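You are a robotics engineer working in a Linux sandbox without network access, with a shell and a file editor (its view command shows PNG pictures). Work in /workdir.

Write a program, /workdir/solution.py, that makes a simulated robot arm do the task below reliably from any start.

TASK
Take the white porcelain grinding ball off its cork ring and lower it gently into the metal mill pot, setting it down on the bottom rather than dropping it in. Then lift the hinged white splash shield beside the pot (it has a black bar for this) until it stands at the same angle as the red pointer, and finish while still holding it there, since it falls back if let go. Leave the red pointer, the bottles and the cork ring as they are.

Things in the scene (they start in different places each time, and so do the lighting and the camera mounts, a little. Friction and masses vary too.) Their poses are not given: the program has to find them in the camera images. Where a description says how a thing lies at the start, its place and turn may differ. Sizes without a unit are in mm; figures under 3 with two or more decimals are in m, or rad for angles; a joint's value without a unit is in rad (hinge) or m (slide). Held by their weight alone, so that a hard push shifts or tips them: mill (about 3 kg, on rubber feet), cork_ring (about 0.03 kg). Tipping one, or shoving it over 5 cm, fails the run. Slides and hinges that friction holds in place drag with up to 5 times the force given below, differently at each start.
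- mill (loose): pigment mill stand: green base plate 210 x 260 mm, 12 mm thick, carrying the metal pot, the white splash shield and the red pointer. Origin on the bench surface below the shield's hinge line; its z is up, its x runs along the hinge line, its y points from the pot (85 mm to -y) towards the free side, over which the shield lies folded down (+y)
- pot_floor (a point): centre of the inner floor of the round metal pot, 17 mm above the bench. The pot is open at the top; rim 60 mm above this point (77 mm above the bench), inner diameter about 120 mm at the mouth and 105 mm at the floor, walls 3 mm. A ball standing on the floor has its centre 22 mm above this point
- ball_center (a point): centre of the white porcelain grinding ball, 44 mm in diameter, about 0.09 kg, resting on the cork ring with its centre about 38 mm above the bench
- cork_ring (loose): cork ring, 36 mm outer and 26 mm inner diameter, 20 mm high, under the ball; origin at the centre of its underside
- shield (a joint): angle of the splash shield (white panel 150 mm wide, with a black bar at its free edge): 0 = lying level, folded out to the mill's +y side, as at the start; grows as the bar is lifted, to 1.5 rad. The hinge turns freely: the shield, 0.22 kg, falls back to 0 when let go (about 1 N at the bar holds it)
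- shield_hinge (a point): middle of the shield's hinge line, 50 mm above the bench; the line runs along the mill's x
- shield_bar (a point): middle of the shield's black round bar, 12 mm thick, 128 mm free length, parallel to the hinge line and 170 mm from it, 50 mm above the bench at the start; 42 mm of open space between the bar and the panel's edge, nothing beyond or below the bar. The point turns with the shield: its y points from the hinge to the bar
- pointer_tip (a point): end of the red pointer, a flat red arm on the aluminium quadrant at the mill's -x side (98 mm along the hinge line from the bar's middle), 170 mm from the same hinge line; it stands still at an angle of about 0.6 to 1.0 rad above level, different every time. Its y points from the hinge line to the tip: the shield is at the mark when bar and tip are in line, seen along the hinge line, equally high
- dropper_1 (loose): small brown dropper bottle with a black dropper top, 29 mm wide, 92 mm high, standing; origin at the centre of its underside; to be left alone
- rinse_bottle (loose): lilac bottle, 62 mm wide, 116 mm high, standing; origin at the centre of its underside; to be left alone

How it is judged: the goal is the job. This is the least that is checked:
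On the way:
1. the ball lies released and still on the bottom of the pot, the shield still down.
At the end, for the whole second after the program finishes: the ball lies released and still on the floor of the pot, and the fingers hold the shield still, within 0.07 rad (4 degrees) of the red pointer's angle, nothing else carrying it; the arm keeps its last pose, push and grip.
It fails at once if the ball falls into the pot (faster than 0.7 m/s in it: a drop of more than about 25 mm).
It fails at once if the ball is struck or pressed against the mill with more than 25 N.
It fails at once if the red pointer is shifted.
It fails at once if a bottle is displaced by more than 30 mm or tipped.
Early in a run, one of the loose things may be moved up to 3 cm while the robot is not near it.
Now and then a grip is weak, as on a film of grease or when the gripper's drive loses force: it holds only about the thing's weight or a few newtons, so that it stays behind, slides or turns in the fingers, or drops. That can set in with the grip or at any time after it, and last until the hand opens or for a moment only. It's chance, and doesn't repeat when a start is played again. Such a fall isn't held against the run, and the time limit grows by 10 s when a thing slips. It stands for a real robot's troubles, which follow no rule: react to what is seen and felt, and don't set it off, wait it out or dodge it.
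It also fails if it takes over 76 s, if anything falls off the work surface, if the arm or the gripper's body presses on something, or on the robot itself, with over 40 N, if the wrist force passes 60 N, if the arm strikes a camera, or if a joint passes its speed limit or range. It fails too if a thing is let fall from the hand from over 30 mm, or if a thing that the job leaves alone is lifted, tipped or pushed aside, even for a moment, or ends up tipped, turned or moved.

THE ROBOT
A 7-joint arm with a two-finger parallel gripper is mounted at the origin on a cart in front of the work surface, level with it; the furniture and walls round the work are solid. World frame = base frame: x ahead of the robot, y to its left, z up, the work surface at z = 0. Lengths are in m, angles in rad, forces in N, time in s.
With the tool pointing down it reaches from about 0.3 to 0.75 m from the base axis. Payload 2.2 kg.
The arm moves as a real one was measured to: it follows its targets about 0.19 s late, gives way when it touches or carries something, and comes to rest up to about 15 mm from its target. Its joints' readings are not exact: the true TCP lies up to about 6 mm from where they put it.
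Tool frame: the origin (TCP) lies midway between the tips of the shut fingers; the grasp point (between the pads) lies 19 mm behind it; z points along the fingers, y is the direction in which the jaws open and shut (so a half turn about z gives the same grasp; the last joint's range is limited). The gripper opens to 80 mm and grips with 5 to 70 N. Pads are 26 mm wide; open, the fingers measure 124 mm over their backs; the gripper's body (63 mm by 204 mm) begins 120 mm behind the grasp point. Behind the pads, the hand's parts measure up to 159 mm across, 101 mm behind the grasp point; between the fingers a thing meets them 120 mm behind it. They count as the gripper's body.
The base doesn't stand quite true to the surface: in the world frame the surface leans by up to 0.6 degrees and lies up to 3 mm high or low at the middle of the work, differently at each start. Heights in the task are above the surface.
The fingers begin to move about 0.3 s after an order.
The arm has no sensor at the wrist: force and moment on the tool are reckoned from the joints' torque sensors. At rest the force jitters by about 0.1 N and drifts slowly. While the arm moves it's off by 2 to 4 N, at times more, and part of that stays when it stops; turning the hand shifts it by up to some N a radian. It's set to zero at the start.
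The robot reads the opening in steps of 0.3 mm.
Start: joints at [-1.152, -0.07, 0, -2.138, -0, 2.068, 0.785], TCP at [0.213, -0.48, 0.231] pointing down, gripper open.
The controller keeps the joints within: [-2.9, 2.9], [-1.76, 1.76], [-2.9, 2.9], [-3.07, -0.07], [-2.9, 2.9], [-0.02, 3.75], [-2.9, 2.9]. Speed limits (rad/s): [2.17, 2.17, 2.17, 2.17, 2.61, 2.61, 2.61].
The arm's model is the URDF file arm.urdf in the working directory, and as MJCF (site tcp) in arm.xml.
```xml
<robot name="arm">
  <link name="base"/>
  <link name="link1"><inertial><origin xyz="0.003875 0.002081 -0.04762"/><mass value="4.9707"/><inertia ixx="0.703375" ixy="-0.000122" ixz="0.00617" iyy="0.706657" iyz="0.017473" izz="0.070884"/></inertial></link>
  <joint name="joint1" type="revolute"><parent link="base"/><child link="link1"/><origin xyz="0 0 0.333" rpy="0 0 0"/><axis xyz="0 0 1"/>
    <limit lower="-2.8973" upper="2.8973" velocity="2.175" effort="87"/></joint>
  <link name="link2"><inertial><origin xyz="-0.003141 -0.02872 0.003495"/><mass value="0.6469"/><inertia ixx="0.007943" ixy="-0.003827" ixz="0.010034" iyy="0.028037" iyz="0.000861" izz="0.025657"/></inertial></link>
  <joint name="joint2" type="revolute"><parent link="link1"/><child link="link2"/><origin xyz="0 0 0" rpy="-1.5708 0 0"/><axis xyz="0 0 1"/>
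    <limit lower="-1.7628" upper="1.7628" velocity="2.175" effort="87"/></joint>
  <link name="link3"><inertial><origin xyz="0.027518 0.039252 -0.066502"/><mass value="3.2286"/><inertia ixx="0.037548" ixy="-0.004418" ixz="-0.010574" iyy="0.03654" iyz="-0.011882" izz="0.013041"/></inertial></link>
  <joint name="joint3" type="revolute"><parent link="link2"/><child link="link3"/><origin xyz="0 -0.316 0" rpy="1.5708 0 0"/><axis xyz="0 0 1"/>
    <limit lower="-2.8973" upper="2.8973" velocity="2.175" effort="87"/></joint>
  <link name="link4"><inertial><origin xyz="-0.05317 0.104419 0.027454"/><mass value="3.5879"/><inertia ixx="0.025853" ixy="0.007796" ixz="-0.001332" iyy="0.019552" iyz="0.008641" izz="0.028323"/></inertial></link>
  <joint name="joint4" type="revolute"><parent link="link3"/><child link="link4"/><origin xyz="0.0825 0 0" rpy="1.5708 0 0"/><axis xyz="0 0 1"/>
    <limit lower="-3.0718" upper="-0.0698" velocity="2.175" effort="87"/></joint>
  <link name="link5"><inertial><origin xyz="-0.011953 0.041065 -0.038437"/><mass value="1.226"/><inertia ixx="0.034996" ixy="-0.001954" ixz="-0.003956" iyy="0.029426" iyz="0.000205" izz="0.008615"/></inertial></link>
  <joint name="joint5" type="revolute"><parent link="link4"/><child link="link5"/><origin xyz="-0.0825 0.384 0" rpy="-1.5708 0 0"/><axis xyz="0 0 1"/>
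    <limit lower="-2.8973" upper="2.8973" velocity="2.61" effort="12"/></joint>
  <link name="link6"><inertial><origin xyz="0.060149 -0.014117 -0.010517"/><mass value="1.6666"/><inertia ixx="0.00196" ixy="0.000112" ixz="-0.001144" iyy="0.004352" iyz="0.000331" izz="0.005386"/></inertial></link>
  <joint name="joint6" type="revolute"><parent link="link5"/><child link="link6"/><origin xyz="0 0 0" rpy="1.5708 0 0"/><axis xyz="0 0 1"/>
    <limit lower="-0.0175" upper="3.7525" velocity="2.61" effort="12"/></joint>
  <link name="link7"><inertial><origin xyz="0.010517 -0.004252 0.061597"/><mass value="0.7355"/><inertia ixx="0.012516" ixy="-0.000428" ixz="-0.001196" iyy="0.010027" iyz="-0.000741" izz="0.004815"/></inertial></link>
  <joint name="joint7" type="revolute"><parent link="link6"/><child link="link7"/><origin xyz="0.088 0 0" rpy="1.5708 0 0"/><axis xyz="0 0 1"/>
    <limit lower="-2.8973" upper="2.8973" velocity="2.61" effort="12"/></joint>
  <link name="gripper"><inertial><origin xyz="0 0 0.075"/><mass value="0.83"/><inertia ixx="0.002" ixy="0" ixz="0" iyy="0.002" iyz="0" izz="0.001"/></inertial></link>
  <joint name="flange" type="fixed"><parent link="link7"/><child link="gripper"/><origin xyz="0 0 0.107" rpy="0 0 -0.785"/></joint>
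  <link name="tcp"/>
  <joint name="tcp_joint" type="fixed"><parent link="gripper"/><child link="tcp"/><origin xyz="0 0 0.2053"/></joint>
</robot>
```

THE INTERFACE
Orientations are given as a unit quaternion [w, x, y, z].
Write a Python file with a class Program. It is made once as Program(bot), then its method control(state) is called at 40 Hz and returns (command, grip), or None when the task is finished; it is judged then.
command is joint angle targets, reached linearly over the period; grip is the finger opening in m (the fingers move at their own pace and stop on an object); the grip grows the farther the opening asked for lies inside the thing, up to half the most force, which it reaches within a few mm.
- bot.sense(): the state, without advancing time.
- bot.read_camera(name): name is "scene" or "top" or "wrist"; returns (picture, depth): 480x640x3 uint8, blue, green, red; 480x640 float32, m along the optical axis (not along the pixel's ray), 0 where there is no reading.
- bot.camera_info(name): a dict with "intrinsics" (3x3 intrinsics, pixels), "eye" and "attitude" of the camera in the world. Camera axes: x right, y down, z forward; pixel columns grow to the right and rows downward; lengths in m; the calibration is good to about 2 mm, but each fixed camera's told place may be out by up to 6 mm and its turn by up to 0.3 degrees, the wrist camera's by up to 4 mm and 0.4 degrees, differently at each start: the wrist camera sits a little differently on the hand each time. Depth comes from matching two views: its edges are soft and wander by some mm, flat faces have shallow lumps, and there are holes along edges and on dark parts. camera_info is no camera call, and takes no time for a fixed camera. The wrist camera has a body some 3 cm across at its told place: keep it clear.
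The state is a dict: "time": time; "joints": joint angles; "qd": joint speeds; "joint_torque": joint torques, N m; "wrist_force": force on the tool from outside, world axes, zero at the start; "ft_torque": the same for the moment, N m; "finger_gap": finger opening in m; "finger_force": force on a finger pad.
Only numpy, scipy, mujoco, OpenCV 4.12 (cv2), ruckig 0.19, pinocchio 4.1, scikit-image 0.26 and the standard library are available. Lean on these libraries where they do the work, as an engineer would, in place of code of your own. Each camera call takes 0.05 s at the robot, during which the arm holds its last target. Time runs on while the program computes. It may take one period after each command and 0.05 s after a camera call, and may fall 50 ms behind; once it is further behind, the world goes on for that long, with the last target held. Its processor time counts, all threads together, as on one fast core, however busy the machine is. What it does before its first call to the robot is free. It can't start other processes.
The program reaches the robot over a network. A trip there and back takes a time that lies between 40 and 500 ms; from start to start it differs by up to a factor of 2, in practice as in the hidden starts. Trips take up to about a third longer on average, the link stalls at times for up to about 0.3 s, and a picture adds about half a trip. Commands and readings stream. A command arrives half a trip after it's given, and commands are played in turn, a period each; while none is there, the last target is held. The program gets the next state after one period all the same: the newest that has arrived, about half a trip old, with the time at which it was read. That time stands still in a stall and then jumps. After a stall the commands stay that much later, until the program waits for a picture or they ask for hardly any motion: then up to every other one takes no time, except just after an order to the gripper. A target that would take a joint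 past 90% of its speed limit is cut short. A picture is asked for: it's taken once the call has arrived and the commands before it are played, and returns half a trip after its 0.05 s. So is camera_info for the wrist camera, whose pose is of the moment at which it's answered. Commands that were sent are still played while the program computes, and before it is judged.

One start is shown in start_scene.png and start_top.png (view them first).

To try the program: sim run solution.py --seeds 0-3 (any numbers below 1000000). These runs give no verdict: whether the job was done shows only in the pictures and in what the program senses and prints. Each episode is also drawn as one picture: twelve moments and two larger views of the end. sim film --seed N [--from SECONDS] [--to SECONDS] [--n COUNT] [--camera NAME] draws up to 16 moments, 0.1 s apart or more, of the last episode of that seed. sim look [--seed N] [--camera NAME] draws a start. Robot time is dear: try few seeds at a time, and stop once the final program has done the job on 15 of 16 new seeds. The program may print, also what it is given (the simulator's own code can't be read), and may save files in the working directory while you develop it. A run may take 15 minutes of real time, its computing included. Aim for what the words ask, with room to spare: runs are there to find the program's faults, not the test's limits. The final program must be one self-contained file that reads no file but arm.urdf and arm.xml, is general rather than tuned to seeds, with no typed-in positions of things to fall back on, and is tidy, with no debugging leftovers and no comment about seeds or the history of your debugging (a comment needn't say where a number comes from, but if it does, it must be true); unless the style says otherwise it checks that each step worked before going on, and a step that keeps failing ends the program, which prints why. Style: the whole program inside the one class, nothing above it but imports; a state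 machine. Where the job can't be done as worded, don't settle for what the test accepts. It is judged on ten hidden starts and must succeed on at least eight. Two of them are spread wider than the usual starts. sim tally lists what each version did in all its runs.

View /workdir/start_scene.png

View /workdir/start_top.png

```bash
cd /workdir; ls -la; cat arm.xml; sim --help; sim run --help; sim look --help; sim film --help; nproc
```

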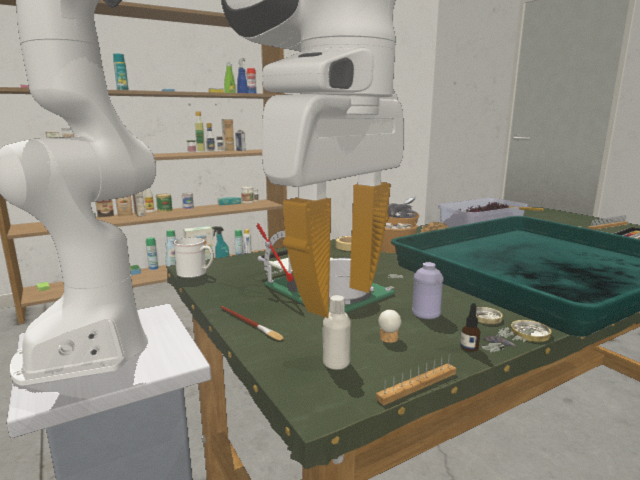

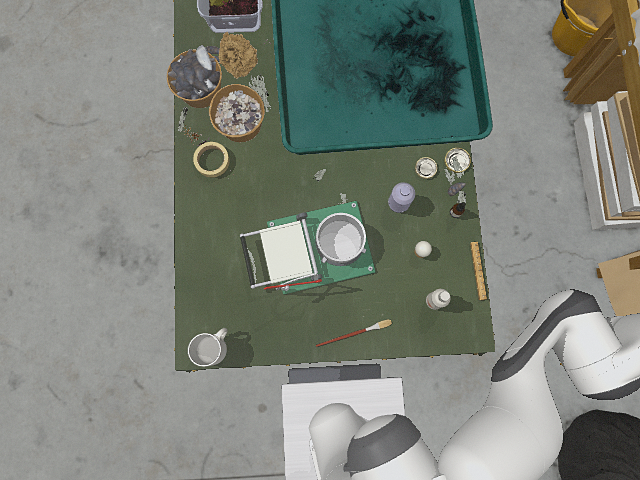

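```text
total 1004
drwxr-xr-x  3 agent agent   4096 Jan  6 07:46 .
drwxr-xr-x 23 root  root    4096 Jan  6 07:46 ..
-rw-r--r--  1 agent agent   3568 Jan  1  1970 arm.urdf
-rw-r--r--  1 agent agent   2538 Jan  1  1970 arm.xml
drwxr-xr-x  2 agent agent   4096 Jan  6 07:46 pics
-rw-r--r--  1 agent agent 478499 Jan  1  1970 start_scene.png
-rw-r--r--  1 agent agent 526173 Jan  1  1970 start_top.png
<mujoco model="arm">
  <compiler angle="radian" eulerseq="XYZ"/>
  <worldbody>
    <body name="link1" pos="0 0 0.333" euler="0 0 0">
      <joint name="joint1" axis="0 0 1" range="-2.8973 2.8973" armature="0.254"/>
      <inertial pos="0.003875 0.002081 -0.04762" mass="4.9707" fullinertia="0.703375 0.706657 0.070884 -0.000122 0.00617 0.017473"/>
      <body name="link2" pos="0 0 0" euler="-1.5708 0 0">
        <joint name="joint2" axis="0 0 1" range="-1.7628 1.7628" armature="0.169"/>
        <inertial pos="-0.003141 -0.02872 0.003495" mass="0.6469" fullinertia="0.007943 0.028037 0.025657 -0.003827 0.010034 0.000861"/>
        <body name="link3" pos="0 -0.316 0" euler="1.5708 0 0">
          <joint name="joint3" axis="0 0 1" range="-2.8973 2.8973" armature="0.118"/>
          <inertial pos="0.027518 0.039252 -0.066502" mass="3.2286" fullinertia="0.037548 0.03654 0.013041 -0.004418 -0.010574 -0.011882"/>
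          <body name="link4" pos="0.0825 0 0" euler="1.5708 0 0">
            <joint name="joint4" axis="0 0 1" range="-3.0718 -0.0698" armature="0.106"/>
            <inertial pos="-0.05317 0.104419 0.027454" mass="3.5879" fullinertia="0.025853 0.019552 0.028323 0.007796 -0.001332 0.008641"/>
            <body name="link5" pos="-0.0825 0.384 0" euler="-1.5708 0 0">
              <joint name="joint5" axis="0 0 1" range="-2.8973 2.8973" armature="0.0643"/>
              <inertial pos="-0.011953 0.041065 -0.038437" mass="1.226" fullinertia="0.034996 0.029426 0.008615 -0.001954 -0.003956 0.000205"/>
              <body name="link6" pos="0 0 0" euler="1.5708 0 0">
                <joint name="joint6" axis="0 0 1" range="-0.0175 3.7525" armature="0.0464"/>
                <inertial pos="0.060149 -0.014117 -0.010517" mass="1.6666" fullinertia="0.00196 0.004352 0.005386 0.000112 -0.001144 0.000331"/>
                <body name="link7" pos="0.088 0 0" euler="1.5708 0 0">
                  <joint name="joint7" axis="0 0 1" range="-2.8973 2.8973" armature="0.0324"/>
                  <inertial pos="0.010517 -0.004252 0.061597" mass="0.7355" fullinertia="0.012516 0.010027 0.004815 -0.000428 -0.001196 -0.000741"/>
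                  <body name="gripper" pos="0 0 0.107" euler="0 0 -0.785">
                    <inertial pos="0 0 0.075" mass="0.83" diaginertia="0.002 0.002 0.001"/>
                    <site name="tcp" pos="0 0 0.2053"/>
                  </body>
                </body>
              </body>
            </body>
          </body>
        </body>
      </body>
    </body>
  </worldbody>
</mujoco>usage: sim [-h] {run,look,film,tally} ...

positional arguments:
  {run,look,film,tally}

options:
  -h, --help            show this help message and exit
usage: sim run [-h] [--seeds SEEDS] [--film] program

positional arguments:
  program

options:
  -h, --help     show this help message and exit
  --seeds SEEDS
  --film
usage: sim look [-h] [--seed SEED] [--camera CAMERA]

options:
  -h, --help       show this help message and exit
  --seed SEED
  --camera CAMERA
usage: sim film [-h] [--seed SEED] [--from START] [--to STOP] [--n N]
                [--camera CAMERA]

options:
  -h, --help       show this help message and exit
  --seed SEED
  --from START
  --to STOP
  --n N
  --camera CAMERA
4
```

```bash
cd /workdir; for s in 1 2 3 4 5 6; do sim look --seed $s --camera top; done; sim look --seed 1 --camera wrist; sim look --seed 1; ls pics; sim tally
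```

```text
picture: /workdir/pics/look_1.png
picture: /workdir/pics/look_2.png
picture: /workdir/pics/look_3.png
picture: /workdir/pics/look_4.png
picture: /workdir/pics/look_5.png
picture: /workdir/pics/look_6.png
picture: /workdir/pics/look_7.png
picture: /workdir/pics/look_8.png
look_1.png
look_2.png
look_3.png
look_4.png
look_5.png
look_6.png
look_7.png
look_8.png
no runs yet
```

```bash
cd /workdir; python3 -c "
import cv2,numpy as np
im=[cv2.imread(f'pics/look_{i}.png') for i in range(1,9)]
print([i.shape for i in im])
im=[cv2.resize(i,(640,480)) for i in im]
cv2.imwrite('m.png',np.vstack([np.hstack(im[0:3]),np.hstack(im[3:6]),np.hstack(im[6:8]+[im[0]*0])]))"
```

View /workdir/m.png

```text
[(480, 640, 3), (480, 640, 3), (480, 640, 3), (480, 640, 3), (480, 640, 3), (480, 640, 3), (480, 640, 3), (480, 640, 3)]
```

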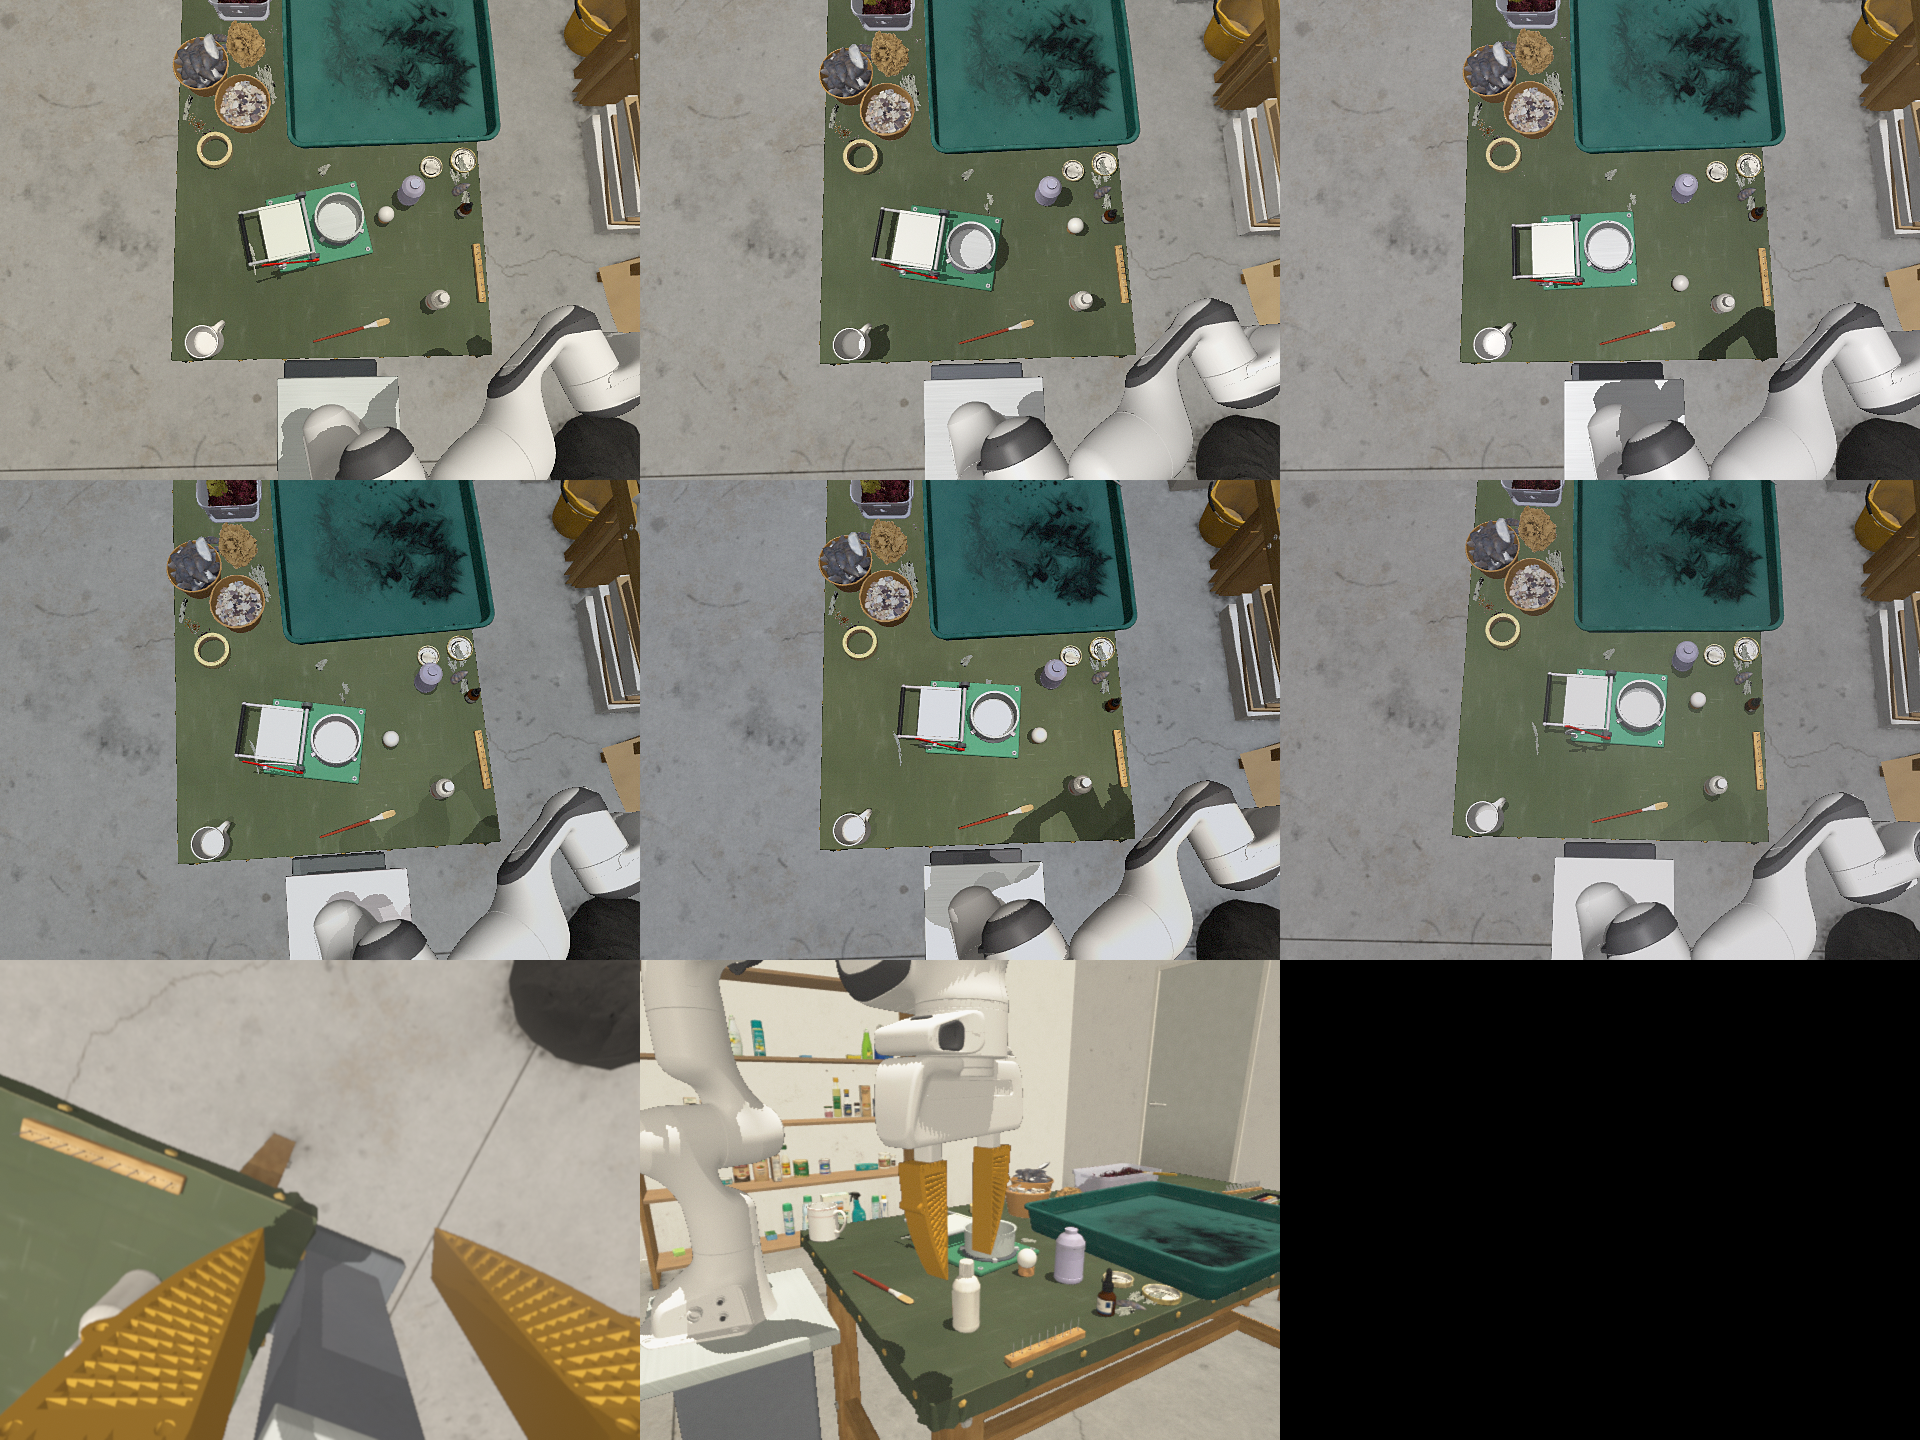

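```bash
mkdir -p /workdir/dev; cd /workdir; cat > dev/probe.py <<'E'
import numpy as np, mujoco, pickle, time
from scipy.spatial.transform import Rotation as Rot
class Program:
    def __init__(s,bot):
        s.bot=bot; s.m=mujoco.MjModel.from_xml_path('arm.xml'); s.d=mujoco.MjData(s.m)
        s.log=[]; s.pics=[]; s.g=None; s.grip=0.08
    def fk(s,q):
        s.d.qpos[:]=q; mujoco.mj_kinematics(s.m,s.d); mujoco.mj_comPos(s.m,s.d)
        return s.d.site_xpos[0].copy(), s.d.site_xmat[0].reshape(3,3).copy()
    def ik(s,p,R,q):
        q=q.copy()
        for i in range(50):
            a,B=s.fk(q); J=np.zeros((6,7)); mujoco.mj_jacSite(s.m,s.d,J[:3],J[3:],0)
            e=np.r_[p-a,Rot.from_matrix(R@B.T).as_rotvec()]
            if np.abs(e).max()<1e-6: break
            dq=J.T@np.linalg.solve(J@J.T+1e-4*np.eye(6),e); q+=dq/max(1,np.abs(dq).max()/0.3)
        return q
    def move(s,p,R,T):
        p0,R0=s.fk(s.q); rv=Rot.from_matrix(R@R0.T).as_rotvec(); n=int(T*40)
        for i in range(1,n+1):
            u=i/n; u=u**3*(10-15*u+6*u*u)
            s.q=s.ik(p0+u*(np.array(p)-p0),Rot.from_rotvec(u*rv).as_matrix()@R0,s.q); yield
    def wait(s,T):
        for i in range(int(T*40)): yield
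    def snap(s,n):
        t0=s.bot.sense()['time']; im,d=s.bot.read_camera(n); t1=s.bot.sense()['time']; c=s.bot.camera_info(n); st=s.bot.sense()
        print(n,t0,t1,st['time'])
        s.pics.append(dict(name=n,im=im,d=d,c=c,st=st))
    def run(s):
        for n in ('top','top','scene','wrist'): s.snap(n)
        D=np.diag([1.,-1,-1])
        yield from s.move([.45,-.18,.22],D,2.0); yield from s.wait(1.2); s.snap('wrist')
        yield from s.move([.48,0,.22],D,1.2); yield from s.wait(1.2); s.snap('wrist'); s.snap('wrist')
        yield from s.move([.46,.13,.22],D,1.2); yield from s.wait(1.2); s.snap('wrist'); s.snap('scene')
        s.grip=0.03
        yield from s.move([.46,.13,.26],D,1.0); yield from s.wait(1.2); s.snap('wrist')
        s.grip=0.0
        for k in range(3):
            yield from s.move([.46,.13+.002*(k+1),.26],D,.1); yield from s.wait(.6)
        yield from s.move([.46,.136,.23],D,2.0); yield from s.wait(.8)
        s.snap('wrist')
        s.grip=.08
        yield from s.move([.48,.15,.2],Rot.from_rotvec([-.5,0,0]).as_matrix()@D,1.5); yield from s.wait(1.2); s.snap('wrist'); s.snap('scene')
        pickle.dump((s.log,s.pics),open(f'dev/probe_{int(time.time()*1000)}.pkl','wb'))
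    def control(s,st):
        if s.g is None: s.q=np.array(st['joints']); s.g=s.run()
        try: next(s.g)
        except StopIteration: return None
        s.log.append((st,s.q.copy(),s.grip))
        return s.q,s.grip
E
time sim run dev/probe.py --seeds 1-2; ls dev pics
```

```text
seed 1: ran (21.96 s, 0.05 s of it while the program computed)
  peaks (forces smoothed over 0.04 s; joint_speed as a share of its limit): {'wrist_N': 1.26, 'joint_speed': 0.38}
  printed:
    top 0.0 0.1167 0.1167
    top 0.1167 0.2833 0.2833
    scene 0.2833 0.4667 0.4667
    wrist 0.4667 0.6167 0.6917
    wrist 3.8917 4.0667 4.1417
    wrist 6.5417 6.7 6.7917
    wrist 6.7917 6.9583 7.0333
    wrist 9.425 9.6167 9.6917
    scene 9.6917 9.85 9.85
    wrist 12.05 12.225 12.3
    wrist 17.2 17.3917 17.4667
    wrist 20.175 20.3417 20.4167
    scene 20.4167 20.575 20.575
seed 2: ran (22.77 s)
  peaks (forces smoothed over 0.04 s; joint_speed as a share of its limit): {'wrist_N': 1.45, 'joint_speed': 0.34}
  printed:
    top 0.0 0.2333 0.2333
    top 0.2333 0.4333 0.4333
    scene 0.4333 0.6417 0.6417
    wrist 0.6417 0.825 0.9417
    wrist 4.1167 4.325 4.45
    wrist 6.85 7.075 7.1833
    wrist 7.1833 7.3917 7.4917
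    wrist 9.8917 10.1083 10.225
    scene 10.225 10.425 10.425
    wrist 12.625 12.875 12.975
    wrist 17.875 18.0667 18.1833
    wrist 20.8667 21.1 21.2167
    scene 21.2167 21.425 21.425
seed 1 drawn, picture: /workdir/pics/film_2_1.png
seed 2 drawn, picture: /workdir/pics/film_2_2.png
2 run
dev:
probe.py
probe_1799221757125.pkl
probe_1799221758111.pkl

pics:
film_2_1.png
film_2_2.png
look_1.png
look_2.png
look_3.png
look_4.png
look_5.png
look_6.png
look_7.png
look_8.png

real	0m47.560s
user	0m0.034s
sys	0m0.004s
```

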